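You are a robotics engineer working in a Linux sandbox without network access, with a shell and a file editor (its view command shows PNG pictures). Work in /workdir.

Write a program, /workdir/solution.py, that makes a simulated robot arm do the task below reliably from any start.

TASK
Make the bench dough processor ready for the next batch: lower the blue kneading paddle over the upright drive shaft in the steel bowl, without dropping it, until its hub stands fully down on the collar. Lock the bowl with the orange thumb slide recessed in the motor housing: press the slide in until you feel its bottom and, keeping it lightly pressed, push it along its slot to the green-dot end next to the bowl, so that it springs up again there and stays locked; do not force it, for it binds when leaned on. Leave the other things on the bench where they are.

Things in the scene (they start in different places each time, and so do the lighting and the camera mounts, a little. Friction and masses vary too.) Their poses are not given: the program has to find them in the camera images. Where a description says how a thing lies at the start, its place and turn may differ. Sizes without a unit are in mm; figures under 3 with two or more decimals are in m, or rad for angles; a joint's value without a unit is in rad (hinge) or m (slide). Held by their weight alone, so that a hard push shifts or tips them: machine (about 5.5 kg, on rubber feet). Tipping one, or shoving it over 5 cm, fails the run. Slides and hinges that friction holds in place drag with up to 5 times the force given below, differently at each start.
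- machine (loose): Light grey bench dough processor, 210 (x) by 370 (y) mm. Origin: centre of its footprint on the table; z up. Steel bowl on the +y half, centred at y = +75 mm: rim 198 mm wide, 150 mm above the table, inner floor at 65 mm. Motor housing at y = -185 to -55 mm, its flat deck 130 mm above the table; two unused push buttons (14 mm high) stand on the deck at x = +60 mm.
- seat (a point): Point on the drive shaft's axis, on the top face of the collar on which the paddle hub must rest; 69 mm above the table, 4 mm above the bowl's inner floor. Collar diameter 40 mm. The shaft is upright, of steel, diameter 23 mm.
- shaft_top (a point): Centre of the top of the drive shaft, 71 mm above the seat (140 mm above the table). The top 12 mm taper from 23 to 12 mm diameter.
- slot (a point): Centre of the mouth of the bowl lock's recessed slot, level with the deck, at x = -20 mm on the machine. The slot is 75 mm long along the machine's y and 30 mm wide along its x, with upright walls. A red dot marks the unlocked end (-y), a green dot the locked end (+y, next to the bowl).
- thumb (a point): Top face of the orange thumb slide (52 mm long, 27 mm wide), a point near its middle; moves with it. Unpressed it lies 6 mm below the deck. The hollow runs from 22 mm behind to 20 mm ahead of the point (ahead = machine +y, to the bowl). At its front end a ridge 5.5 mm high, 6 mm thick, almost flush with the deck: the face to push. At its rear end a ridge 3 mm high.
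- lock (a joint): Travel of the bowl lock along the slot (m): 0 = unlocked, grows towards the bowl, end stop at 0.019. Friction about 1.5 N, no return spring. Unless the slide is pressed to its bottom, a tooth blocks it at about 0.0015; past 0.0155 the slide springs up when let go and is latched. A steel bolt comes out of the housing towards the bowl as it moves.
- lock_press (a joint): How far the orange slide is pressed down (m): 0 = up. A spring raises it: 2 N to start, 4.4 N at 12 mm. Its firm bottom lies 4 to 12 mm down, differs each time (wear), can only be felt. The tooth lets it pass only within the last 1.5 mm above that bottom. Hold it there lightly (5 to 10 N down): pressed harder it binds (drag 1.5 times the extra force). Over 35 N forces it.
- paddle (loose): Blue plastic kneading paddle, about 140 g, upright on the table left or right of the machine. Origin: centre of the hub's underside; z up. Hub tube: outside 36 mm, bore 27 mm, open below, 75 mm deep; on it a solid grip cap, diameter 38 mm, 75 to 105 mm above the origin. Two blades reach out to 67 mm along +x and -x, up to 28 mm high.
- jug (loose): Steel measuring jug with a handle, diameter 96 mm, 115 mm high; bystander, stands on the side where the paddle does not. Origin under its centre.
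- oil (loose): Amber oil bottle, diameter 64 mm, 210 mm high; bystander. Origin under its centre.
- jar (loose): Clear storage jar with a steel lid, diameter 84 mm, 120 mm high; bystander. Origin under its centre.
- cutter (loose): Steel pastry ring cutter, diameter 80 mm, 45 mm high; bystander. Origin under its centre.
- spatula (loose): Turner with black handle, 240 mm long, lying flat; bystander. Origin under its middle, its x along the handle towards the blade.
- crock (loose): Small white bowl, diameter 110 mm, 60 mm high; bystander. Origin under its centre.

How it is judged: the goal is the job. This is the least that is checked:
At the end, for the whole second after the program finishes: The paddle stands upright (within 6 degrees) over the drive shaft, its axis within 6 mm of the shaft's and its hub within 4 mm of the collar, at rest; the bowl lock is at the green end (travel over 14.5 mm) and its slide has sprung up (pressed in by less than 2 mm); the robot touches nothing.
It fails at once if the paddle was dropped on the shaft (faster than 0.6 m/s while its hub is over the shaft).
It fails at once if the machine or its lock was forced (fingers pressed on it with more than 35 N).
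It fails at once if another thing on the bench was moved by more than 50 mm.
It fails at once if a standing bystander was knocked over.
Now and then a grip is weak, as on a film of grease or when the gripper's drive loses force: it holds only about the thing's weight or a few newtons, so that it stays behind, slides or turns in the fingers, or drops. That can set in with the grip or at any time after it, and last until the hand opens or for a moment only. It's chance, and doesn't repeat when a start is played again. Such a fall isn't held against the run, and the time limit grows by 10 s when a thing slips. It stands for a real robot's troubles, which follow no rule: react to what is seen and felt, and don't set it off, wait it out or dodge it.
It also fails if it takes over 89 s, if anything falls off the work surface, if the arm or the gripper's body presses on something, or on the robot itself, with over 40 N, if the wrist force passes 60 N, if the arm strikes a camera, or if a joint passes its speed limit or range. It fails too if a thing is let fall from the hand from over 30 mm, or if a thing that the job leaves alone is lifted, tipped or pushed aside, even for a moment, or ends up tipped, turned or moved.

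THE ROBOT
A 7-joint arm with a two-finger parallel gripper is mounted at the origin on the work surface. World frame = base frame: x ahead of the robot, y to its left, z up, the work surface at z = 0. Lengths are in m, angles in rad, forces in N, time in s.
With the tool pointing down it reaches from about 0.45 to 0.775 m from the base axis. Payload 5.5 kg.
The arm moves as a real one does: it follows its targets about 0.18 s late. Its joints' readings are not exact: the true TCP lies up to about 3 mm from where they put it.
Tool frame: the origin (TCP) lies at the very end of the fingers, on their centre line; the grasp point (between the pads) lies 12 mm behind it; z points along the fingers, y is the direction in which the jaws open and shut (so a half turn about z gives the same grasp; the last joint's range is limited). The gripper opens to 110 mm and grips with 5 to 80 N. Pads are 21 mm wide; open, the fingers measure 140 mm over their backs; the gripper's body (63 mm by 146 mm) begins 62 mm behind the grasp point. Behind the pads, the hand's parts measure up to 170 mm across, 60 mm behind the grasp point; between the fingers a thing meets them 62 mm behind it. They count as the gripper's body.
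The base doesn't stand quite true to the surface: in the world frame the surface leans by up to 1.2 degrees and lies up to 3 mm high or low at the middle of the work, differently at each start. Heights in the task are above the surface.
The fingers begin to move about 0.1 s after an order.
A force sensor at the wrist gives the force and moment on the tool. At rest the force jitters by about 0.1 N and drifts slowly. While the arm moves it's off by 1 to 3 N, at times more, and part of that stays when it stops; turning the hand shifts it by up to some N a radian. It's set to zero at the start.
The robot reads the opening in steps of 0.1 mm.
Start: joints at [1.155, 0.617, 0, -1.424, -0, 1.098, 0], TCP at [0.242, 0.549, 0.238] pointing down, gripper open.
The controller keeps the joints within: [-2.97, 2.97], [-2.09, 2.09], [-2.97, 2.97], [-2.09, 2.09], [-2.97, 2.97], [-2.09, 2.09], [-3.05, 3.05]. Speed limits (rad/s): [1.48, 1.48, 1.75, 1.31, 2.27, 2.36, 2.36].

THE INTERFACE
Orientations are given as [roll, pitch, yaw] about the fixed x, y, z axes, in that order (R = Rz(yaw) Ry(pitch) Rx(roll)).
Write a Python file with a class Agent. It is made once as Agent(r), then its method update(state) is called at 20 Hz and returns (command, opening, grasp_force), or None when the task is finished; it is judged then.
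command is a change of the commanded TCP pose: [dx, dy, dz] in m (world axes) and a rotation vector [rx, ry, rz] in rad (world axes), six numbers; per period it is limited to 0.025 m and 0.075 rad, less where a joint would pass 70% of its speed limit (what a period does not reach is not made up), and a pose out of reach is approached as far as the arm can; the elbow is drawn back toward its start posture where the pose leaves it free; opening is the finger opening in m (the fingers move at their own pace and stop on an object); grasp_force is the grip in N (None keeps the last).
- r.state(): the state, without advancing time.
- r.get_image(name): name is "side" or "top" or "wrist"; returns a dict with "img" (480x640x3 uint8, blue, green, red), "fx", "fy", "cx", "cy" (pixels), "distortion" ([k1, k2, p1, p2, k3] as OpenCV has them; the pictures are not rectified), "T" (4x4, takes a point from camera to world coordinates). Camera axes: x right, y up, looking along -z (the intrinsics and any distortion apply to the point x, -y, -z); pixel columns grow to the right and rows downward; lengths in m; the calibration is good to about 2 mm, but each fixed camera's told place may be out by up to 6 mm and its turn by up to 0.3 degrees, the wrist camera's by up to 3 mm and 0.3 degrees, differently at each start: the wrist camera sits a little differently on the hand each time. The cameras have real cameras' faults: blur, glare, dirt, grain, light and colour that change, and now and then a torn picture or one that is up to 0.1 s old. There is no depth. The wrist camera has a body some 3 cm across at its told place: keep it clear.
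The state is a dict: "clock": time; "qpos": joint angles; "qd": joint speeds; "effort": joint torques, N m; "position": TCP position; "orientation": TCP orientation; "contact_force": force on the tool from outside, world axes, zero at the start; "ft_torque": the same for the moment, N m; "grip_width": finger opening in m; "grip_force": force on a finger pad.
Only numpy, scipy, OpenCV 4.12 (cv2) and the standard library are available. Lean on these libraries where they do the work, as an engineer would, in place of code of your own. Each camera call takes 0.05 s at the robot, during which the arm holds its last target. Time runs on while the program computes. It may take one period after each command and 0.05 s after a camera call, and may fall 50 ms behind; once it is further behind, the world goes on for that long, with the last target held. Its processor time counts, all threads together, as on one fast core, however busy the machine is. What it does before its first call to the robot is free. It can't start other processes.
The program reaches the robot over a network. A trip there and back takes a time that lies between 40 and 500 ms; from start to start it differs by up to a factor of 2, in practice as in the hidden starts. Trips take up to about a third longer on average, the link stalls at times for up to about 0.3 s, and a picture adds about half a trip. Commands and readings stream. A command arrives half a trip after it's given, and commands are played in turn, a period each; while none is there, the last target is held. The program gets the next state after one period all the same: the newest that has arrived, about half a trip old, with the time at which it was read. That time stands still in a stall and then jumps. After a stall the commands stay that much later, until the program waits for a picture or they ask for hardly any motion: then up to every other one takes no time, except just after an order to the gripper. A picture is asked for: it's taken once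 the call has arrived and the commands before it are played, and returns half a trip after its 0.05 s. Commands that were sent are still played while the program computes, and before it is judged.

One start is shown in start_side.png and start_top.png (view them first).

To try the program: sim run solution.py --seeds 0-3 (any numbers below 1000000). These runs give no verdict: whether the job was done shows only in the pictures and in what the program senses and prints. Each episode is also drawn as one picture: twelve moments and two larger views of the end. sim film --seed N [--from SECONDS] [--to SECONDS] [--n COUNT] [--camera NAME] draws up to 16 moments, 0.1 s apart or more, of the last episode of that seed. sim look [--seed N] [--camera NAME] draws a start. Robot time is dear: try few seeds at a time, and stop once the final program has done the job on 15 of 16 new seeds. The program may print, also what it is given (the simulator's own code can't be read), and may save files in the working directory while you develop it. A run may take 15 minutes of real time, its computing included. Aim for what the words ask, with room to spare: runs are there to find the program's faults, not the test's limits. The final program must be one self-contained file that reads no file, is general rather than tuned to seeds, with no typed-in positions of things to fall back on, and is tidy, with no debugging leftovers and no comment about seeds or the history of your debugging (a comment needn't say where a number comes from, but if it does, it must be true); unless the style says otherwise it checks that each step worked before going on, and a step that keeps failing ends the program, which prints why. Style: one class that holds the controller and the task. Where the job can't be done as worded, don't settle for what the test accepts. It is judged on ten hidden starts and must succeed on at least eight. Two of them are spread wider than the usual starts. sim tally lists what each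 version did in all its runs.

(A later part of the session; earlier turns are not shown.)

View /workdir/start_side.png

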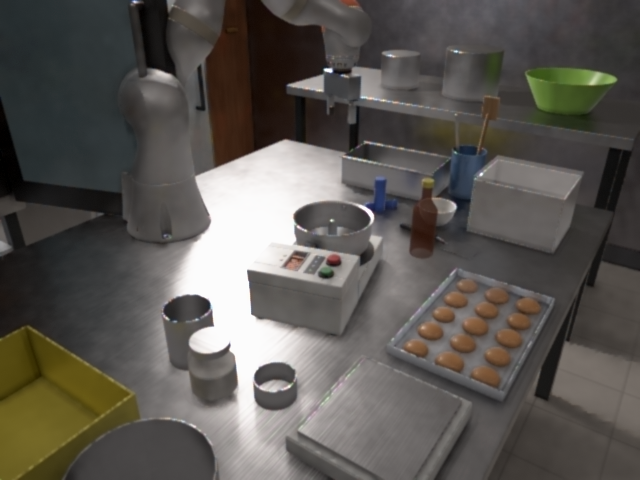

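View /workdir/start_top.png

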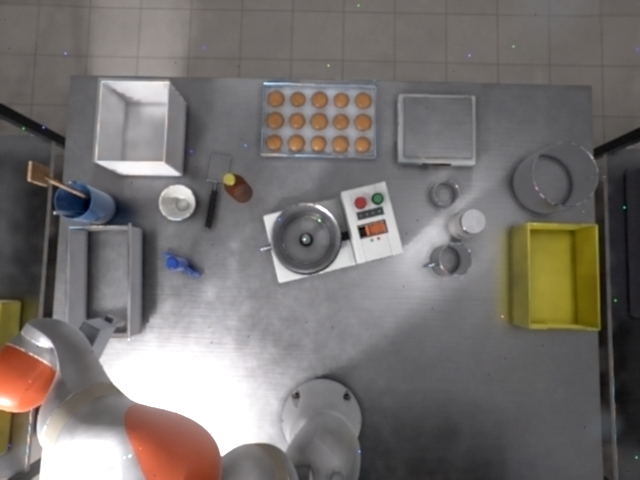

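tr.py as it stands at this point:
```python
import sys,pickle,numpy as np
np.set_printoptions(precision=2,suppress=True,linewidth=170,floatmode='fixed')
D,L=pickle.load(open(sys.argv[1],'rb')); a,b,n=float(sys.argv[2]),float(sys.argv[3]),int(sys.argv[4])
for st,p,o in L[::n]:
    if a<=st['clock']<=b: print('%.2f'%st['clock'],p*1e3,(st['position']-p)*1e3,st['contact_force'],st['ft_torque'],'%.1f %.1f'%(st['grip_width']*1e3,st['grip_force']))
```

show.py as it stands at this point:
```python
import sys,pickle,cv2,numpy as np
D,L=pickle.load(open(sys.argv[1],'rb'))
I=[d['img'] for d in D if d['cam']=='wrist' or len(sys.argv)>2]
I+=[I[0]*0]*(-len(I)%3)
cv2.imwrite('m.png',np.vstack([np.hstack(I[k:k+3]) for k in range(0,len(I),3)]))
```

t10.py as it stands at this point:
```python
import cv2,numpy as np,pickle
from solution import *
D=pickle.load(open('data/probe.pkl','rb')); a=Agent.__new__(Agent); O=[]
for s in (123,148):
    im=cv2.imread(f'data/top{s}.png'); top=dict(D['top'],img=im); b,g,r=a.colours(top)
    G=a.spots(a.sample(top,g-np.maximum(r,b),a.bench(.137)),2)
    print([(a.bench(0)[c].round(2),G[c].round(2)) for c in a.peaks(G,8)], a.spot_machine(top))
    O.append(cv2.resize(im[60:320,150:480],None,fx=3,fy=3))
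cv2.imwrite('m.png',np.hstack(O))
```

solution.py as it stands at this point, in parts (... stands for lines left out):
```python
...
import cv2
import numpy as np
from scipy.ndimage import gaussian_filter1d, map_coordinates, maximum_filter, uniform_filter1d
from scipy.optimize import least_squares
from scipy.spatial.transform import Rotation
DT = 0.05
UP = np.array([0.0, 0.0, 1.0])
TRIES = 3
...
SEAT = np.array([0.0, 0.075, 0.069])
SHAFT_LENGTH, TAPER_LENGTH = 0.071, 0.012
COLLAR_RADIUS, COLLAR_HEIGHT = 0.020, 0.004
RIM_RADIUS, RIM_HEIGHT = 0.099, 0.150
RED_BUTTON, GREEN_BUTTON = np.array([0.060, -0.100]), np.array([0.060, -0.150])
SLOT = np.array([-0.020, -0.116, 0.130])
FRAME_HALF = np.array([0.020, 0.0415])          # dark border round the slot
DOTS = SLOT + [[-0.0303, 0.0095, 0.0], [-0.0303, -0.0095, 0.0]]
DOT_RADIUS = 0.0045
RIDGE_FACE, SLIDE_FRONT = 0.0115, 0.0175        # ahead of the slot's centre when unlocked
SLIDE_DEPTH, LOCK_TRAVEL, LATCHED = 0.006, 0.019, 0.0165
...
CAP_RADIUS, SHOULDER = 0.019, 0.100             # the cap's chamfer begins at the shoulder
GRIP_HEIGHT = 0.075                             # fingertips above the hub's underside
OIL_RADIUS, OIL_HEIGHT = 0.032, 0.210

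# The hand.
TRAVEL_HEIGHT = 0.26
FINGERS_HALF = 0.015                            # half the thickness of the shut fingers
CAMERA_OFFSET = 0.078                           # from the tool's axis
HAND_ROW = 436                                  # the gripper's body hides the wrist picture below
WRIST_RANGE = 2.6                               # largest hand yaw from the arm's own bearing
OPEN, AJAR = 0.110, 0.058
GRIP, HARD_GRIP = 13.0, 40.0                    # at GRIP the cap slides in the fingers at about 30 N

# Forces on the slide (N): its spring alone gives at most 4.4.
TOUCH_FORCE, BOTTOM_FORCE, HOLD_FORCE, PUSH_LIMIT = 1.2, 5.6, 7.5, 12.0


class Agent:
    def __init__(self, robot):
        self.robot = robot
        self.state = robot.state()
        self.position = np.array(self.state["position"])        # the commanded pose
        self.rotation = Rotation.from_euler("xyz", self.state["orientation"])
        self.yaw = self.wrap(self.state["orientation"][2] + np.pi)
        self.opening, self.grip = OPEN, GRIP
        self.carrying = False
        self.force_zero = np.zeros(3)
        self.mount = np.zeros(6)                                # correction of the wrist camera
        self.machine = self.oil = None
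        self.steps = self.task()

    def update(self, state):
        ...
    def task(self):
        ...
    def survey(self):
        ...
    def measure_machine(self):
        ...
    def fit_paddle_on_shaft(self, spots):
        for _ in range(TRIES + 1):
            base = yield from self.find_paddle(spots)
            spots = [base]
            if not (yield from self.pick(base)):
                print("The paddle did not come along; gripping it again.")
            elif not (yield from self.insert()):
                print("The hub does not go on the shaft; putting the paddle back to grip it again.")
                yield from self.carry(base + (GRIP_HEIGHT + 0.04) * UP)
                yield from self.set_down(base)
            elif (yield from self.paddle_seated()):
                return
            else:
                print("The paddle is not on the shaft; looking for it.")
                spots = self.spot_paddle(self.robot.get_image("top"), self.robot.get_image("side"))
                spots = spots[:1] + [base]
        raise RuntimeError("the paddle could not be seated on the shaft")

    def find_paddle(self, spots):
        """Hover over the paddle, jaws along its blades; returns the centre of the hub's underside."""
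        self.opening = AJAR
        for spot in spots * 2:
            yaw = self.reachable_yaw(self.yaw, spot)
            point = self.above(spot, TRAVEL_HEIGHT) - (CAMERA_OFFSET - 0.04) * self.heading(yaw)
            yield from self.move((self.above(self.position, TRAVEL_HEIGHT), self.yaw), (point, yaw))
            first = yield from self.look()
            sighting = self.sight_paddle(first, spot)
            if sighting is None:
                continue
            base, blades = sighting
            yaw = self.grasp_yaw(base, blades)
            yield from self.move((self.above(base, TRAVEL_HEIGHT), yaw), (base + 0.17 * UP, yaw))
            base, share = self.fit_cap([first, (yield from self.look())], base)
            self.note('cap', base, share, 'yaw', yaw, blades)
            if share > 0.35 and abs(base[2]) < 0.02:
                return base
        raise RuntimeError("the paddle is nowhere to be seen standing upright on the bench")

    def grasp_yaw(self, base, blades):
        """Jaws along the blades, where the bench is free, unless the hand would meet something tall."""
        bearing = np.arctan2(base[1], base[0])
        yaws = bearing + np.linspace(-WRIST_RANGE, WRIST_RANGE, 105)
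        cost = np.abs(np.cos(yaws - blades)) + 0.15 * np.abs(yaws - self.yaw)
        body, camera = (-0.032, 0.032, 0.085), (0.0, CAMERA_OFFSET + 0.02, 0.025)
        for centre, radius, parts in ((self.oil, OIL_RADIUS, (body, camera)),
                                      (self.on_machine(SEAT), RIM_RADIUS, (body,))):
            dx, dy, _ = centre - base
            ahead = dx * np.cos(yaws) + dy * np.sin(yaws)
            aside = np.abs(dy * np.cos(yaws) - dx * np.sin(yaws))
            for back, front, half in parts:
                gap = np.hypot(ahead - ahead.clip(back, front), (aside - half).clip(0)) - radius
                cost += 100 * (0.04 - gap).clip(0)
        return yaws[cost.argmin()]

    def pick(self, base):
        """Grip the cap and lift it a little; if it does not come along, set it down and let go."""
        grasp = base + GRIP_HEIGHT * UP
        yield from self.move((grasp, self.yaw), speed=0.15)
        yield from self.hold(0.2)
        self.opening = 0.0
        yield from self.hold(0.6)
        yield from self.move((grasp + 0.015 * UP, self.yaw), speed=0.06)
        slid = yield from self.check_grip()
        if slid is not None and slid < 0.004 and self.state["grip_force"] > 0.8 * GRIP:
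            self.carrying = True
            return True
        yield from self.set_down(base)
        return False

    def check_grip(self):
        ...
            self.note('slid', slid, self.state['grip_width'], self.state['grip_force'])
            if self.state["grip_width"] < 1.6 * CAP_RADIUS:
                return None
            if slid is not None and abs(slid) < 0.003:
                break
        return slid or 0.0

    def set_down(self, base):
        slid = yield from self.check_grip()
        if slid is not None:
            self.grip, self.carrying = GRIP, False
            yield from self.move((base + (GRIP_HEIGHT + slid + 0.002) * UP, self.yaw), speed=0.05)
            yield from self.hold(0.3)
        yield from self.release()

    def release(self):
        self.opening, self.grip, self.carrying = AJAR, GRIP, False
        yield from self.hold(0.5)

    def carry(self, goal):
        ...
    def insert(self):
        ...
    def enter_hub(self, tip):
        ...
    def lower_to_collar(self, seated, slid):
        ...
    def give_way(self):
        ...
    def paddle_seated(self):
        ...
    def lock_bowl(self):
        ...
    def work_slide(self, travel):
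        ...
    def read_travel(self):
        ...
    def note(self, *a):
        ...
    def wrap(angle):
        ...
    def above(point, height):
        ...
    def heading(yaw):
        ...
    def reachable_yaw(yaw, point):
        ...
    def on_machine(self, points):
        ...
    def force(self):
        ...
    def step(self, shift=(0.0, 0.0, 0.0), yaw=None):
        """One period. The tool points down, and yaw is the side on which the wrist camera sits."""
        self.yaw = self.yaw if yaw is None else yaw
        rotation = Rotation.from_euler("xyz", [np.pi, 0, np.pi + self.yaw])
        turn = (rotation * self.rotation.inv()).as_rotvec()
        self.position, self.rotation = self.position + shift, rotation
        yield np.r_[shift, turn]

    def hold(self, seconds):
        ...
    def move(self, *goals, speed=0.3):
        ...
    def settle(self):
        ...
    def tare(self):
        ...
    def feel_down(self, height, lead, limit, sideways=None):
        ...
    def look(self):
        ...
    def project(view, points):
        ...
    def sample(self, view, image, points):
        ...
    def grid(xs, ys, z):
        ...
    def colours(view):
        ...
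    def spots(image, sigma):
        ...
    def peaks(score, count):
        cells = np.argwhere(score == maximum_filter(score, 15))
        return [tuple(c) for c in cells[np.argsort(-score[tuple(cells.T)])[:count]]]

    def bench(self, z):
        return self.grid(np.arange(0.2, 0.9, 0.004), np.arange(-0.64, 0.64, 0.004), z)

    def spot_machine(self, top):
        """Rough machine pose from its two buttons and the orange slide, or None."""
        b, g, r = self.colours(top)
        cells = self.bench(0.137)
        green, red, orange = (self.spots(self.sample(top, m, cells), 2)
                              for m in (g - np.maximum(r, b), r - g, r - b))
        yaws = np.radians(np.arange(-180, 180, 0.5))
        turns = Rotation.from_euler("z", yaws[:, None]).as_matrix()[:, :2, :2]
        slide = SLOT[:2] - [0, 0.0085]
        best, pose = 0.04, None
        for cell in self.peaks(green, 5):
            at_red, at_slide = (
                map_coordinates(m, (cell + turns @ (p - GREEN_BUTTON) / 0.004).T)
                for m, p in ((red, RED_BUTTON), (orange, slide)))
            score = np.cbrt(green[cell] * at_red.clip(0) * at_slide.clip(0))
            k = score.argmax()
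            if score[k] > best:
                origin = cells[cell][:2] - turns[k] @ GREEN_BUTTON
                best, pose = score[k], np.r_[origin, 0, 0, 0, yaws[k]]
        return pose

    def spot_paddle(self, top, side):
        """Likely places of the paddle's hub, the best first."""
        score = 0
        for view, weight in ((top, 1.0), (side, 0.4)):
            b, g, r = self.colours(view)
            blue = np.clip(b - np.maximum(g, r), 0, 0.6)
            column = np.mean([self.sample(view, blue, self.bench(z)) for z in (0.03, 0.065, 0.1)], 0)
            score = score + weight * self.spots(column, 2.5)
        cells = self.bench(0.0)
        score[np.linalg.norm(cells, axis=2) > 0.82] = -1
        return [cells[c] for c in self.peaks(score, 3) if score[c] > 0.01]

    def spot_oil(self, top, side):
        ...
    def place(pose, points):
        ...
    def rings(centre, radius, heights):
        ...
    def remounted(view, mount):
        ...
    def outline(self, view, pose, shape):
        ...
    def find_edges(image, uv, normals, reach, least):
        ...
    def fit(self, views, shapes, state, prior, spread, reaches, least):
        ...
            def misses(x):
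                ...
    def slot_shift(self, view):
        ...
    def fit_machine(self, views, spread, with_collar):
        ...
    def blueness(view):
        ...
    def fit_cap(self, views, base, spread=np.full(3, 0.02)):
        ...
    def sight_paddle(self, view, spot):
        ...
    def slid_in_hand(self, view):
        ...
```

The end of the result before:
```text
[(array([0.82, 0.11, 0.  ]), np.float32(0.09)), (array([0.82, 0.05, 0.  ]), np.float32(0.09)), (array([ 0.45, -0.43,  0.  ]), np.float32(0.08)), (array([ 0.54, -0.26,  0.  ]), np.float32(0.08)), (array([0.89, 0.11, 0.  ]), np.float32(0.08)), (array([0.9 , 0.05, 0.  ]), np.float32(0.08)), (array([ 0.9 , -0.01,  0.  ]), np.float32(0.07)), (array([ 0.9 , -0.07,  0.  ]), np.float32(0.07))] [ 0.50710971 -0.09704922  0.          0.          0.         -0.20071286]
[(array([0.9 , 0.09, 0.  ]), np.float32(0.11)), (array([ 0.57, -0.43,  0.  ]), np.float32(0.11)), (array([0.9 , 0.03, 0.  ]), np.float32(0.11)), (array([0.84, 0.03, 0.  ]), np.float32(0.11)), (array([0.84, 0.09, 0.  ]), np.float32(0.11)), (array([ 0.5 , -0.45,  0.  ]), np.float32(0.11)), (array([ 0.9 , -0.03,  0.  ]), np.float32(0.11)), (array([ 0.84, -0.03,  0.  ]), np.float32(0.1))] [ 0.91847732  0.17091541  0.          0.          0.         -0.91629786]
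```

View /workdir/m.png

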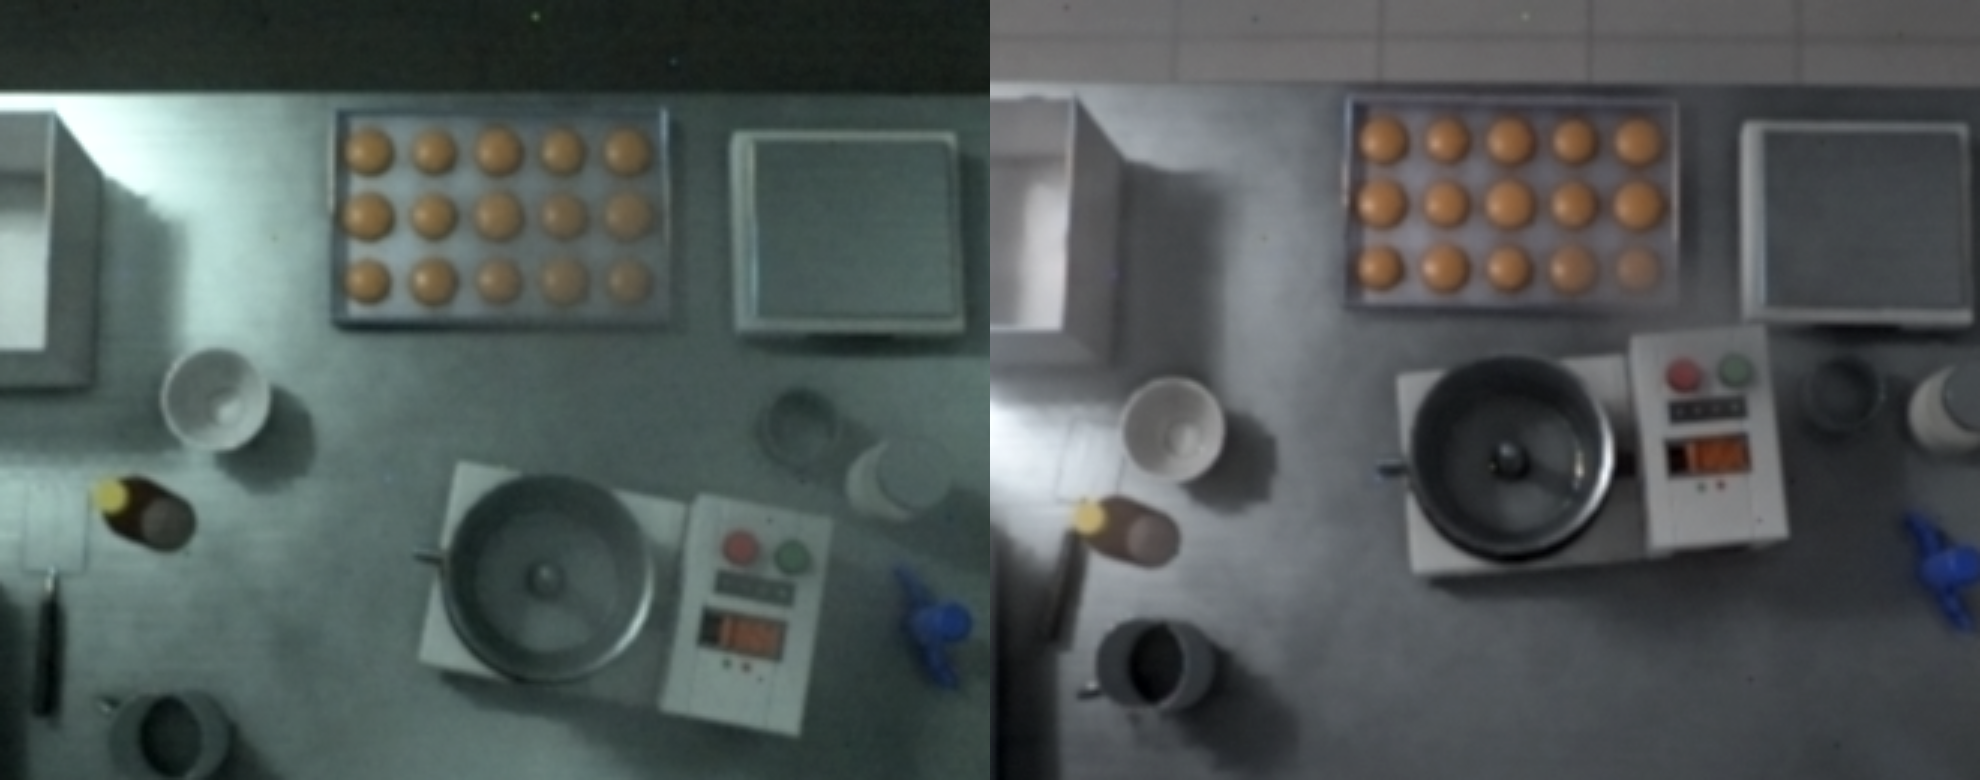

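```bash
cd /workdir; python3 - <<'E'
s=open('solution.py').read()
i,j=s.index("    def spot_machine"),s.index("    def spot_paddle")
s=s[:i]+'''    def spot_machine(self, top):
        """Rough machine pose from its buttons, its orange slide and its light deck, or None."""
        b, g, r = self.colours(top)
        cells = self.bench(0.137)
        red, green, orange = (self.spots(self.sample(top, m.clip(0), cells), 2)
                              for m in (r - g - np.abs(g - b), g - np.maximum(r, b), r - b))
        light = cv2.GaussianBlur(self.sample(top, g, cells), (0, 0), 1.5)
        yaws = np.radians(np.arange(-180, 180, 0.5))
        turns = Rotation.from_euler("z", yaws[:, None]).as_matrix()[:, :2, :2]

        def around(cell, image, point):
            return map_coordinates(image, (cell + turns @ (point - RED_BUTTON) / 0.004).T)

        best, pose = 0.06, None
        self.dbg = []
        for cell in self.peaks(red, 6):
            deck = around(cell, light, SLOT[:2] - [0.055, 0]) - around(cell, light, SLOT[:2] + [0, 0.027])
            score = (red[cell] * around(cell, orange, SLOT[:2] - [0, 0.0085]).clip(0)
                     * (around(cell, green, GREEN_BUTTON).clip(0) + 0.005) * deck.clip(0.02, 0.4)) ** 0.25
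            k = score.argmax()
            self.dbg.append(score[k])
            if score[k] > best:
                best, pose = score[k], np.r_[cells[cell][:2] - turns[k] @ RED_BUTTON, 0, 0, 0, yaws[k]]
        return pose

'''+s[j:]
open('solution.py','w').write(s)
E
cat > t10.py <<'E'
import cv2,numpy as np,pickle,glob
from solution import *
np.set_printoptions(precision=3,suppress=True,linewidth=170)
D=pickle.load(open('data/probe.pkl','rb')); a=Agent.__new__(Agent); R=[]
for s in range(100,220):
    m=a.spot_machine(dict(D['top'],img=cv2.imread(f'data/top{s}.png'))); R.append(np.r_[s,m[[0,1,5]],sorted(a.dbg)[-2:]])
R=np.array(R); print(R.min(0),R.max(0)); print(R[np.argsort(R[:,-1])][:5]); print(R[np.argsort(R[:,-2])][-5:])
for f in sorted(glob.glob('data/r1*'))[1:11]:
    D,L=pickle.load(open(f,'rb')); a.note=lambda *x:0; a.mount=np.zeros(6)
    m=a.machine=a.spot_machine(D[0]); a.fit_machine(D[2:4],np.r_[0.02, 0.02, 0.006, 0.01, 0.01, 0.1, [0.002] * 3, [0.003] * 3],True); print((a.machine-m)[[0,1,5]],a.on_machine(SLOT)-a.place(m,SLOT))
E
python3 t10.py
```

```text
[100.      0.439  -0.18   -0.305   0.039   0.162] [219.      0.672   0.118   0.349   0.119   0.398]
[[152.      0.459  -0.043   0.052   0.047   0.162]
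 [116.      0.54   -0.099   0.218   0.039   0.173]
 [123.      0.5    -0.104  -0.157   0.053   0.185]
 [148.      0.636  -0.076   0.122   0.061   0.242]
 [198.      0.544  -0.063   0.044   0.076   0.256]]
[[190.      0.543   0.022   0.096   0.09    0.39 ]
 [114.      0.579  -0.113   0.14    0.091   0.389]
 [217.      0.662   0.028   0.061   0.094   0.354]
 [209.      0.61    0.009  -0.279   0.105   0.36 ]
 [153.      0.559  -0.12    0.227   0.119   0.394]]
[-0.002  0.005  0.014] [-0.001  0.006  0.004]
[-0.011 -0.004  0.018] [-0.007 -0.004  0.004]
[ 0.007 -0.003  0.005] [ 0.006 -0.002 -0.003]
[-0.001 -0.004  0.033] [ 0.001 -0.005  0.004]
[-0.002 -0.001 -0.028] [-0.004 -0.     0.003]
[ 0.002 -0.001  0.021] [ 0.005 -0.003 -0.   ]
[-0.003  0.003  0.033] [ 0.    -0.001 -0.001]
[ 0.012 -0.    -0.02 ] [ 0.009 -0.002  0.002]
[ 0.001 -0.002 -0.01 ] [-0.001 -0.001  0.002]
[0.003 0.005 0.023] [0.005 0.005 0.007]
```

```bash
cd /workdir; python3 - <<'E'
s=open('solution.py').read()
def rep(a,b):
    global s
    assert s.count(a)==1,(a,s.count(a)); s=s.replace(a,b)
rep("        self.dbg = []\n",""); rep("            self.dbg.append(score[k])\n","")
rep("best, pose = 0.06, None","best, pose = 0.08, None")
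rep("OPEN, AJAR =","NEAR_REACH, WRIST_LENGTH = 0.44, 0.32           # the wrist's least radius; its distance from the TCP\nOPEN, AJAR =")
rep("        self.opening, self.grip = OPEN, GRIP\n","        self.lean = self.lean_goal = 0.0\n        self.opening, self.grip = OPEN, GRIP\n")
rep('''        """One period. The tool points down, and yaw is the side on which the wrist camera sits."""
        self.yaw = self.yaw if yaw is None else yaw
        rotation = Rotation.from_euler("xyz", [np.pi, 0, np.pi + self.yaw])
''','''        """One period. The tool points down; yaw is the side its camera is on, and it leans that way."""
        self.yaw = self.yaw if yaw is None else yaw
        self.lean += np.clip(self.lean_goal - self.lean, -0.01, 0.01)
        rotation = Rotation.from_euler("xyz", [np.pi, -self.lean, np.pi + self.yaw])
''')
rep('''            yaw = self.grasp_yaw(base, blades)
''','''            yaw, self.lean_goal = self.plan_grasp(base, blades)
''')
rep('''    def grasp_yaw(self, base, blades):
        """Jaws along the blades, where the bench is free, unless the hand would meet something tall."""
''','''    def plan_grasp(self, base, blades):
        """Yaw and lean of the hand for gripping the paddle.

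        The jaws open along the blades, where the bench is free, unless the hand would meet something
        tall. Close to the robot's base the hand leans outward about the jaws' axis.
        """
''')
rep('''        cost = np.abs(np.cos(yaws - blades)) + 0.15 * np.abs(yaws - self.yaw)
''','''        leans = max(0.0, NEAR_REACH - np.hypot(*base[:2])) / WRIST_LENGTH / np.cos(yaws - bearing)
        cost = np.abs(np.cos(yaws - blades)) + 0.15 * np.abs(yaws - self.yaw) + 100 * leans ** 2
''')
rep("        return yaws[cost.argmin()]","        return yaws[cost.argmin()], leans[cost.argmin()]")
rep('''        self.opening, self.grip, self.carrying = AJAR, GRIP, False
        yield from self.hold(0.5)
''','''        self.opening, self.grip, self.carrying = AJAR, GRIP, False
        yield from self.hold(0.5)
        self.lean_goal = 0.0
''')
rep("'yaw', yaw, blades)","'yaw', yaw, blades, 'lean', self.lean_goal)")
open('solution.py','w').write(s)
E
cat solution.py devtail.py > dev.py; for s in 106 110 117 135; do sim run dev.py --seeds $s | grep -v drawn; done
```

```text
seed 106: ran (69.33 s, 0.49 s of it while the program computed)
  peaks (forces smoothed over 0.04 s; joint_speed as a share of its limit): {'wrist_N': 15.77, 'joint_speed': 0.45}
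  printed:
    0.0 oil [0.612 0.404 0.   ] [0.1551 0.0441 0.0437]
    7.8 machine [ 0.6119 -0.0069  0.0022  0.0134 -0.0116 -0.0228  0.      0.0002 -0.0002 -0.0008 -0.0019 -0.0006] [0.9171 0.9207] [1.     1.     1.     0.7143 1.     1.     1.     0.7381]
    10.2 sight [0.564 0.252 0.   ] [ 0.5624  0.2549 -0.0018] 1.0 18.5752
    13.5 cap [0.5629 0.2554 0.0042] 0.725 yaw -1.7744 2.3562 lean -0.0
    16.8 slid 0.0135 0.0373 12.9995
    17.7 slid 0.0135 0.0373 12.9997
    18.5 slid 0.0135 0.0373 12.9995
    19.4 slid 0.0135 0.0373 12.9997
    The paddle did not come along; gripping it again.
    22.5 sight [0.5629 0.2554 0.0042] [ 0.5614  0.2548 -0.0012] 1.0 18.3783
    24.1 cap [0.5615 0.2548 0.0035] 0.725 yaw -1.7739 2.4086 lean -0.0
    27.4 slid -0.0015 0.0374 12.9835
    30.2 slid 0.002 0.0374 12.9997
    36.8 slid 0.0025 0.0374 12.9997
    40.9 seat True 0.0012 [-0.7314  0.2718  3.2502]
    45.1 machine [ 0.612  -0.0073  0.0022  0.0134 -0.0116 -0.0222  0.      0.0002 -0.0002 -0.0008 -0.0019 -0.0006] [0.9311] [1. 1. 1.]
    45.1 seated [-0.0006  0.0013 -0.0009] 0.8
    50.5 touch 0.0004
    55.8 bottom -0.0067
    64.7 pushed 0.0202 [ -0.845  -12.2316   6.0221]
    65.8 sprung [-0.3314 -1.4476  2.167 ]
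    67.9 lock True 0.0187
    Done: the paddle is seated and the bowl is locked.
    saved data/r18855_4696.pkl
1 run
seed 110: ran (63.39 s, 0.36 s of it while the program computed)
  peaks (forces smoothed over 0.04 s; joint_speed as a share of its limit): {'wrist_N': 17.3, 'joint_speed': 0.51}
  printed:
    0.0 oil [0.64  0.432 0.   ] [0.1404 0.0424 0.0398]
    6.9 machine [ 0.565   0.0998  0.0034  0.0076 -0.0148  0.0004  0.0002  0.0019  0.0002 -0.0014 -0.0006 -0.0003] [0.9172 0.9057] [1.     1.     1.     0.8    1.     1.     1.     0.6905]
    9.7 sight [0.512 0.488 0.   ] [ 0.5163  0.4779 -0.0005] 0.95 18.9752
    14.6 cap [0.5172 0.4784 0.0049] 0.775 yaw 3.3467 2.4609 lean -0.0
    17.7 slid -0.0005 0.0374 13.0
    20.9 slid -0.001 0.0374 12.9999
    26.9 slid -0.0005 0.0374 12.9999
    31.6 seat True 0.0007 [ 0.2461 -0.3944  3.7638]
    36.8 machine [ 0.5648  0.0999  0.0034  0.0076 -0.0148  0.0011  0.0002  0.0019  0.0002 -0.0014 -0.0006 -0.0003] [0.9324] [1. 1. 1.]
    36.8 seated [ 0.0002 -0.     -0.0015] 0.825
    42.1 touch -0.0003
    50.7 bottom -0.0107
    58.6 pushed 0.0197 [ -0.183  -12.1746   7.2425]
    60.0 sprung [-0.8136 -0.8681  1.9531]
    62.0 lock True 0.0183
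    Done: the paddle is seated and the bowl is locked.
    saved data/r18921_8147.pkl
1 run
seed 117: ran (63.58 s, 0.49 s of it while the program computed)
  peaks (forces smoothed over 0.04 s; joint_speed as a share of its limit): {'wrist_N': 17.13, 'joint_speed': 0.46}
  printed:
    0.0 oil [0.604 0.412 0.   ] [0.1945 0.0533 0.0475]
    8.2 machine [ 0.5689  0.0041 -0.0006  0.0151 -0.0005 -0.083  -0.0002 -0.0007 -0.0001 -0.0011 -0.0002 -0.    ] [0.9314 0.9284] [1.     1.     1.     0.95   1.     1.     1.     0.8095]
    11.2 sight [ 0.516 -0.456  0.   ] [ 0.5218 -0.4633 -0.0087] 0.9 18.1783
    13.1 cap [ 0.5214 -0.463  -0.0091] 0.825 yaw -0.2261 1.3614 lean 0.0
    16.6 slid 0.0005 0.0378 12.9955
    20.8 slid 0.0 0.0378 12.9956
    28.5 slid 0.0 0.0378 12.9955
    36.1 seat True -0.0021 [-0.2623 -0.5673  4.1355]
    39.1 machine [ 0.569   0.0037 -0.0006  0.0151 -0.0005 -0.0838 -0.0002 -0.0007 -0.0001 -0.0011 -0.0002 -0.    ] [0.9205] [1. 1. 1.]
    39.1 seated [ 0.0007  0.0006 -0.0006] 0.775
    43.9 touch 0.0033
    47.9 bottom -0.0043
    58.6 pushed 0.0201 [ -1.3975 -12.2521   6.8254]
    59.8 sprung [ 0.3561 -0.7178  2.0278]
    62.1 lock True 0.0187
    Done: the paddle is seated and the bowl is locked.
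    saved data/r18993_9703.pkl
1 run
seed 135: ran (57.39 s, 0.47 s of it while the program computed)
  peaks (forces smoothed over 0.04 s; joint_speed as a share of its limit): {'wrist_N': 20.93, 'joint_speed': 0.43}
  printed:
    0.0 oil [0.58 0.38 0.  ] [0.191  0.0523 0.0429]
    7.7 machine [ 0.5177 -0.0596 -0.0011 -0.0155  0.0063  0.2955  0.0013  0.0008  0.0004  0.0014 -0.0012 -0.0002] [0.9043 0.8655] [1.     1.     1.     0.9048 1.     1.     1.     0.7619]
    10.5 sight [0.312 0.28  0.   ] [ 0.319   0.2801 -0.0074] 0.9 18.1783
    12.5 cap [ 0.3186  0.2802 -0.0078] 0.75 yaw 0.6206 2.1991 lean 0.0487
    15.8 slid 0.0 0.0378 12.9911
    19.1 slid -0.0005 0.0378 12.9911
    25.6 slid -0.0005 0.0378 12.9911
    31.3 seat True -0.0003 [-0.2045  0.3907  4.5147]
    34.1 machine [ 0.5178 -0.0598 -0.0011 -0.0155  0.0063  0.2949  0.0013  0.0008  0.0004  0.0014 -0.0012 -0.0002] [0.912] [1. 1. 1.]
    34.1 seated [0.0002 0.0002 0.0007] 0.725
    38.2 touch 0.0038
    43.4 bottom -0.0065
    52.7 pushed 0.0196 [  2.5856 -11.9078   6.1469]
    53.9 sprung [ 0.3375 -0.0184  1.9172]
    56.0 lock True 0.0183
    Done: the paddle is seated and the bowl is locked.
    saved data/r19059_6863.pkl
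1 run
```

```bash
cd /workdir; python3 tr.py data/r18855_4696.pkl 15 17 2; echo;python3 tr.py data/r18855_4696.pkl 25.5 30 2; python3 show.py data/r18855_4696.pkl; python3 -c "
import cv2; i=cv2.imread('m.png'); cv2.imwrite('m.png',i[:1920])"
```

View /workdir/m.png

```text
15.04 [562.90 255.37  79.23] [-0.04 -0.03  0.77] [ 0.23 -0.50 -0.28] [-0.01 -0.01  0.01] 58.0 0.0
15.15 [562.90 255.37  79.23] [-0.02 -0.02  0.25] [-0.03 -0.42  0.12] [-0.01  0.01 -0.01] 46.4 0.0
15.25 [562.90 255.37  79.23] [ 0.03 -0.00  0.16] [-0.66 -0.78  4.11] [-0.09  0.13  0.01] 37.4 13.0
15.35 [562.90 255.37  80.51] [ 0.04  0.02 -1.13] [-0.90 -0.86  5.20] [-0.12  0.18  0.01] 37.4 13.0
15.45 [562.90 255.37  83.51] [ 0.06  0.00 -4.21] [-0.08 -0.57  1.26] [-0.05 -0.11 -0.02] 37.4 13.0
15.55 [562.90 255.37  87.80] [ 0.07  0.01 -8.51] [ 0.16 -0.52  1.21] [-0.05 -0.10 -0.02] 37.4 13.0
15.65 [562.90 255.37  91.66] [  0.07   0.00 -12.37] [ 0.31 -0.70  0.84] [-0.05 -0.12 -0.03] 37.4 13.0
15.74 [562.90 255.37  93.80] [ -0.00  -0.03 -14.29] [ 0.12 -0.42 -1.13] [-0.01 -0.03  0.01] 37.4 13.0
15.85 [562.90 255.37  94.23] [ -0.07  -0.03 -13.32] [ 0.01 -0.62 -1.28] [-0.01 -0.03 -0.00] 37.4 13.0
15.95 [562.90 255.37  94.23] [ -0.06  -0.03 -10.54] [ 0.16 -0.64 -1.46] [-0.01 -0.03  0.00] 37.4 13.0
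16.05 [562.90 255.37  94.23] [-0.04 -0.01 -6.91] [ 0.20 -0.47 -0.91] [-0.01  0.01 -0.01] 37.4 13.0
16.15 [562.90 255.37  94.23] [-0.01  0.00 -3.62] [ 0.28 -0.74 -1.08] [-0.01  0.03  0.00] 37.4 13.0
16.25 [562.90 255.37  94.23] [-0.00  0.01 -1.50] [ 0.00 -0.46 -0.77] [0.00 0.01 0.00] 37.3 13.0
16.84 [562.90 255.37  94.23] [-0.04 -0.03 -0.06] [-0.07 -0.47 -0.92] [-0.01  0.01 -0.00] 37.3 13.0
16.94 [562.90 255.37  94.23] [-0.03 -0.05 -0.05] [ 0.09 -0.51 -0.88] [-0.04 -0.00  0.00] 37.3 13.0

25.57 [561.48 254.78  78.50] [-0.04 -0.02  0.85] [ 0.26 -0.57 -0.15] [-0.01  0.00 -0.00] 58.0 0.0
25.68 [561.48 254.78  78.50] [-0.02 -0.00  0.27] [-0.08 -0.83  0.20] [-0.01  0.01  0.01] 56.4 0.0
25.78 [561.48 254.78  78.50] [ 0.02 -0.01  0.11] [-0.53 -1.23  1.89] [-0.16  0.07  0.01] 37.4 13.0
25.88 [561.48 254.78  78.93] [ 0.02 -0.02 -0.33] [-0.80 -0.86  3.19] [-0.12  0.13 -0.00] 37.4 13.0
25.98 [561.48 254.78  81.07] [ 0.02 -0.01 -2.48] [-0.77 -0.93  3.33] [-0.13  0.15  0.00] 37.4 13.0
26.08 [561.48 254.78  84.93] [ 0.03 -0.00 -6.33] [-0.78 -0.91  3.50] [-0.14  0.15  0.01] 37.4 13.0
26.17 [561.48 254.78  89.21] [  0.03  -0.02 -10.62] [-0.71 -1.07  3.46] [-0.15  0.14 -0.01] 37.4 13.0
26.28 [561.48 254.78  92.21] [  0.00  -0.03 -13.55] [ 0.11 -0.54 -1.44] [-0.03 -0.03 -0.01] 37.4 13.0
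26.38 [561.48 254.78  93.50] [ -0.07  -0.04 -14.06] [ 0.15 -0.35 -2.26] [-0.01  0.00 -0.00] 37.4 13.0
26.48 [561.48 254.78  93.50] [ -0.09  -0.05 -11.87] [ 0.15 -0.19 -1.10] [ 0.00 -0.00 -0.01] 37.4 13.0
26.58 [561.48 254.78  93.50] [-0.07 -0.03 -8.47] [ 0.05 -0.50 -1.28] [-0.01 -0.00  0.00] 37.4 13.0
26.68 [561.48 254.78  93.50] [-0.02 -0.03 -4.89] [-0.04 -0.59 -1.69] [-0.01 -0.01 -0.00] 37.4 13.0
26.77 [561.48 254.78  93.50] [-0.01 -0.00 -2.40] [-0.03 -0.20 -1.12] [ 0.00 -0.00  0.01] 37.4 13.0
26.88 [561.48 254.78  95.64] [-0.02 -0.01 -3.02] [ 0.24 -0.32 -1.36] [-0.01  0.00  0.01] 37.4 13.0
27.45 [561.48 254.78 106.36] [ -0.04  -0.03 -12.92] [ 0.01 -0.27 -1.43] [ 0.00 -0.01  0.01] 37.4 13.0
27.55 [561.48 254.78 125.64] [ -0.05  -0.02 -32.21] [ 0.20 -0.32 -1.67] [-0.00 -0.00  0.00] 37.4 13.0
27.64 [561.48 254.78 153.50] [ -0.04  -0.03 -60.07] [ 0.31 -0.49 -1.70] [ 0.02 -0.00 -0.00] 37.4 13.0
27.67 [561.48 254.78 183.50] [ -0.05  -0.02 -90.05] [ 0.15 -0.43 -2.02] [ 0.00 -0.01 -0.01] 37.4 13.0
27.85 [561.48 254.78 213.50] [  -0.19   -0.08 -114.45] [ 0.50 -0.65 -3.90] [-0.01 -0.01  0.00] 37.4 13.0
27.95 [561.48 254.78 243.50] [   0.04    0.02 -135.91] [ 0.12 -1.00 -0.09] [ 0.00 -0.02  0.01] 37.4 13.0
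28.04 [561.61 254.30 273.00] [  -0.16    0.47 -160.06] [-0.34 -0.17 -4.22] [-0.01  0.00  0.00] 37.4 13.0
28.15 [563.52 247.12 295.57] [  -2.20    7.60 -168.31] [-0.37  0.42 -3.99] [-0.02  0.01  0.02] 37.4 13.0
28.25 [567.65 231.67 309.57] [  -5.99   23.20 -159.37] [ 0.51  0.66 -2.39] [-0.02  0.00  0.01] 37.4 13.0
28.35 [573.99 207.93 315.00] [ -12.03   47.09 -137.40] [ 0.43 -0.01 -2.44] [-0.01 -0.01 -0.01] 37.4 13.0
28.45 [581.74 178.94 315.00] [ -19.59   76.15 -108.33] [ 0.69 -1.25 -2.02] [-0.01  0.00 -0.00] 37.4 13.0
28.55 [589.48 149.96 315.00] [-27.22 105.10 -78.74] [-0.82 -0.92 -0.89] [ 0.02 -0.00 -0.01] 37.4 13.0
28.65 [597.22 120.98 315.00] [-34.47 132.32 -50.72] [-0.16  1.34 -0.09] [0.09 0.03 0.00] 37.4 13.0
28.75 [604.17  94.97 311.91] [-39.65 151.29 -24.86] [ 0.40  2.22 -0.03] [0.12 0.02 0.01] 37.4 13.0
28.85 [608.90  77.25 300.26] [-40.69 154.80   2.21] [-0.61  0.54  0.20] [0.14 0.04 0.01] 37.4 13.0
28.94 [611.42  67.81 282.58] [-37.98 144.75  27.27] [ 0.64  1.27 -1.48] [ 0.09  0.02 -0.01] 37.4 13.0
29.04 [611.86  66.20 265.38] [-31.45 120.50  47.74] [ 0.48  0.09 -1.15] [0.02 0.01 0.00] 37.4 13.0
29.15 [611.86  66.20 255.09] [-23.31  90.28  59.27] [ 0.24 -2.21 -1.22] [ 0.00 -0.00  0.01] 37.4 13.0
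29.24 [611.86  66.20 253.15] [-16.36  64.47  61.16] [ 1.22 -1.37 -1.55] [-0.05 -0.03  0.00] 37.4 13.0
29.35 [611.86  66.20 253.15] [-9.18 37.29 57.04] [ 0.23 -2.45  0.25] [-0.13 -0.03  0.00] 37.4 13.0
29.44 [611.86  66.20 253.15] [-4.72 19.91 47.78] [-0.29 -2.61 -0.03] [-0.14 -0.05  0.01] 37.4 13.0
29.55 [611.86  66.20 253.15] [-1.58  7.48 32.01] [ 0.76 -3.19 -1.85] [-0.14 -0.05  0.00] 37.4 13.0
29.65 [611.86  66.20 252.44] [-0.53  2.71 17.92] [ 0.32 -0.85 -3.10] [-0.07 -0.02  0.01] 37.4 13.0
```

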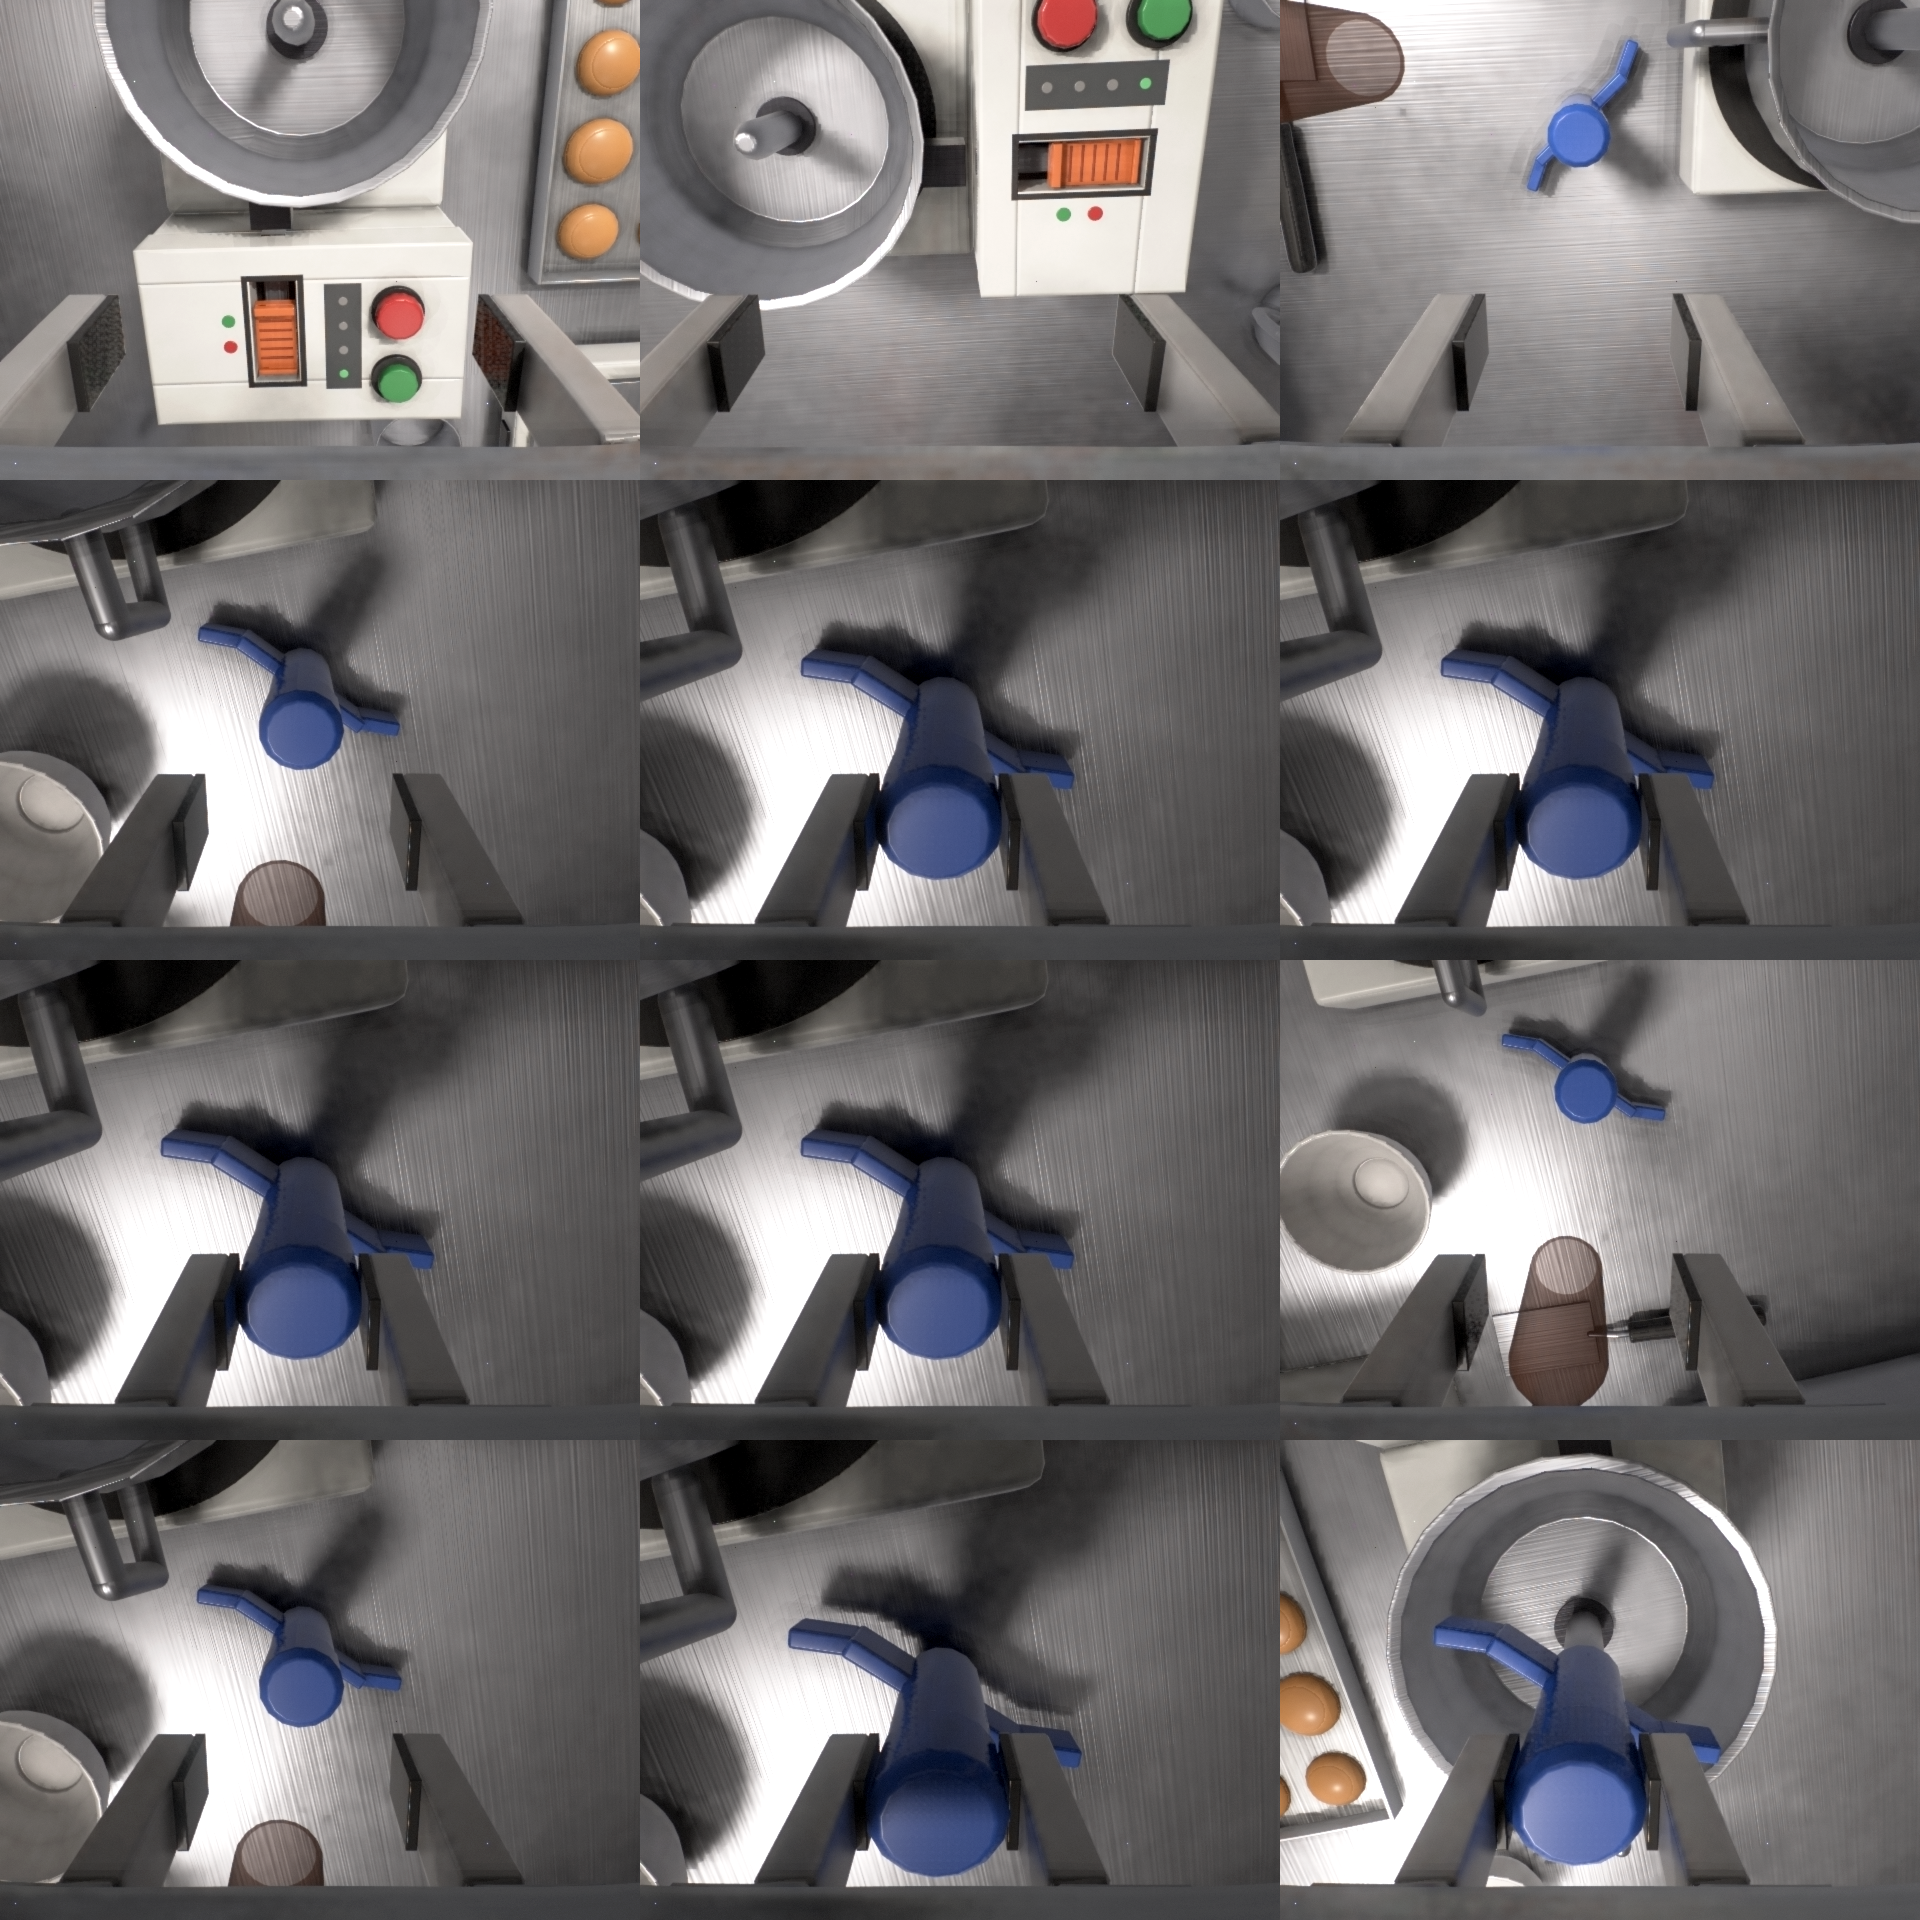

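```bash
cd /workdir; python3 - <<'E'
s=open('solution.py').read()
def rep(a,b):
    global s
    assert s.count(a)==1,(a,s.count(a)); s=s.replace(a,b)
rep('''    def set_down(self, base):
        slid = yield from self.check_grip()
''','''    def set_down(self, base, slid):
''')
rep('''        yield from self.set_down(base)
        return False''','''        yield from self.set_down(base, slid)
        return False''')
rep("                yield from self.set_down(base)\n","                yield from self.set_down(base, (yield from self.check_grip()))\n")
open('solution.py','w').write(s)
E
cat > fa.py <<'E'

_B2=Agent
class Agent(_B2):
    n=0
    def carry(s,goal):
        s.n+=1
        for c in _B2.carry(s,goal):
            if s.n==1 and .13<s.position[2]<.3 and s.carrying: s.opening=.045 if s.position[2]<.26 else 0.
            yield c
E
cat > fb.py <<'E'

_B2=Agent
class Agent(_B2):
    n=0
    def enter_hub(s,tip):
        s.n+=1
        return (yield from _B2.enter_hub(s,tip+[0,.013*(s.n==1),0]))
E
cat > fc.py <<'E'

_B2=Agent
class Agent(_B2):
    n=0
    def work_slide(s,t):
        global BOTTOM_FORCE,HOLD_FORCE
        s.n+=1
        BOTTOM_FORCE,HOLD_FORCE=(2.3,2.3) if s.n==1 else (5.6,7.5)
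        return (yield from _B2.work_slide(s,t))
    def enter_hub(s,tip):
        return (yield from _B2.enter_hub(s,tip+[0,.005,0]))
E
for p in "fa 148" "fb 147" "fc 116"; do set -- $p; cat solution.py devtail.py $1.py > fault_$1.py; sim run fault_$1.py --seeds $2 | grep -v -E "drawn|machine \[|oil"; done
```

```text
seed 148: ran (86.8 s, 0.72 s of it while the program computed)
  peaks (forces smoothed over 0.04 s; joint_speed as a share of its limit): {'wrist_N': 14.93, 'joint_speed': 0.46}
  printed:
    10.2 sight [ 0.528 -0.432  0.   ] [ 0.5307 -0.4269 -0.0076] 0.975 18.1783
    13.2 cap [ 0.5308 -0.4266 -0.0059] 0.8 yaw -1.1774 0.3665 lean 0.0
    16.4 slid -0.0005 0.0378 12.9999
    20.1 slid None 0.045 0.0
    20.9 slid None 0.045 0.0
    26.8 slid None 0.045 0.0
    27.6 slid None 0.045 0.0
    34.4 seat False -0.0042 [-0.1231  0.1786 -0.0445]
    38.0 seated [0. 0. 0.] 0.0
    39.3 seated [0. 0. 0.] 0.0
    The paddle is not on the shaft; looking for it.
    42.7 sight [ 0.508 -0.44   0.   ] [ 0.5083 -0.4348 -0.008 ] 0.975 17.9845
    45.5 cap [ 0.5086 -0.4344 -0.0059] 0.8 yaw -1.2576 0.3142 lean 0.0
    48.7 slid -0.0005 0.0378 13.0004
    52.4 slid -0.0005 0.0378 13.0002
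    58.1 slid -0.0005 0.0378 13.0004
    62.3 seat True 0.0006 [-1.0263 -0.3003  4.0979]
    66.0 seated [ 0.0002 -0.0002  0.0013] 0.875
    71.0 touch 0.0004
    74.2 bottom -0.0046
    82.3 pushed 0.02 [  1.3073 -12.2295   5.8258]
    83.3 sprung [ 0.4688 -1.2711  2.0773]
    85.3 lock True 0.0183
    Done: the paddle is seated and the bowl is locked.
    saved data/r19194_6139.pkl
1 run
seed 147: ran (82.57 s, 0.42 s of it while the program computed)
  peaks (forces smoothed over 0.04 s; joint_speed as a share of its limit): {'wrist_N': 25.88, 'joint_speed': 0.46}
  printed:
    10.4 sight [0.516 0.296 0.   ] [ 0.5133  0.2925 -0.006 ] 0.925 15.9814
    13.9 cap [ 0.5135  0.2934 -0.0023] 0.65 yaw -1.832 1.0996 lean -0.0
    17.3 slid -0.0015 0.0375 12.9944
    20.2 slid -0.0015 0.0375 12.9944
    The hub does not go on the shaft; putting the paddle back to grip it again.
    30.9 slid None 0.0375 13.0002
    32.0 slid None 0.0375 13.0003
    35.9 sight [ 0.5135  0.2934 -0.0023] [ 0.5124  0.291  -0.0069] 0.925 18.3783
    37.6 cap [ 0.5123  0.2912 -0.0026] 0.75 yaw -1.7835 1.0996 lean -0.0
    40.9 slid -0.0015 0.0377 12.9909
    43.9 slid -0.002 0.0377 12.9909
    50.7 slid -0.002 0.0377 12.9908
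    56.1 seat True 0.0007 [ 0.0851 -0.4049  3.2664]
    60.4 seated [0.0002 0.0007 0.0001] 0.975
    64.7 touch 0.0036
    68.3 bottom -0.0043
    77.9 pushed 0.0203 [ -0.0845 -13.3551   6.2543]
    79.0 sprung [ 0.3999 -0.6233  2.2151]
    81.1 lock True 0.019
    Done: the paddle is seated and the bowl is locked.
    saved data/r19285_9817.pkl
1 run
seed 116: ran (79.85 s, 0.47 s of it while the program computed)
  peaks (forces smoothed over 0.04 s; joint_speed as a share of its limit): {'wrist_N': 18.0, 'joint_speed': 0.42}
  printed:
    10.6 sight [ 0.452 -0.36   0.   ] [ 0.4555 -0.3602 -0.0033] 0.875 18.9752
    12.5 cap [ 0.4556 -0.36   -0.0008] 0.875 yaw 0.081 1.6232 lean 0.0
    15.8 slid -0.001 0.0378 13.0003
    19.4 slid -0.0015 0.0378 13.0003
    26.8 slid -0.0005 0.0378 13.0646
    33.1 seat True -0.0005 [-0.3861 -1.5993  3.9938]
    36.1 seated [ 0.0008  0.0023 -0.0004] 0.7
    41.6 touch 0.002
    43.3 bottom -0.0022
    47.6 pushed 0.002 [  2.8539 -12.1483   0.8524]
    48.6 sprung [-0.4159  0.4623  2.0992]
    50.7 lock True 0.001
    The lock has not latched; working the slide again.
    55.8 touch 0.002
    63.6 bottom -0.0082
    74.8 pushed 0.0198 [  2.2345 -12.5538   6.738 ]
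    76.1 sprung [-0.3407 -0.8003  1.7455]
    78.3 lock True 0.0187
    Done: the paddle is seated and the bowl is locked.
    saved data/r19368_5897.pkl
1 run
```

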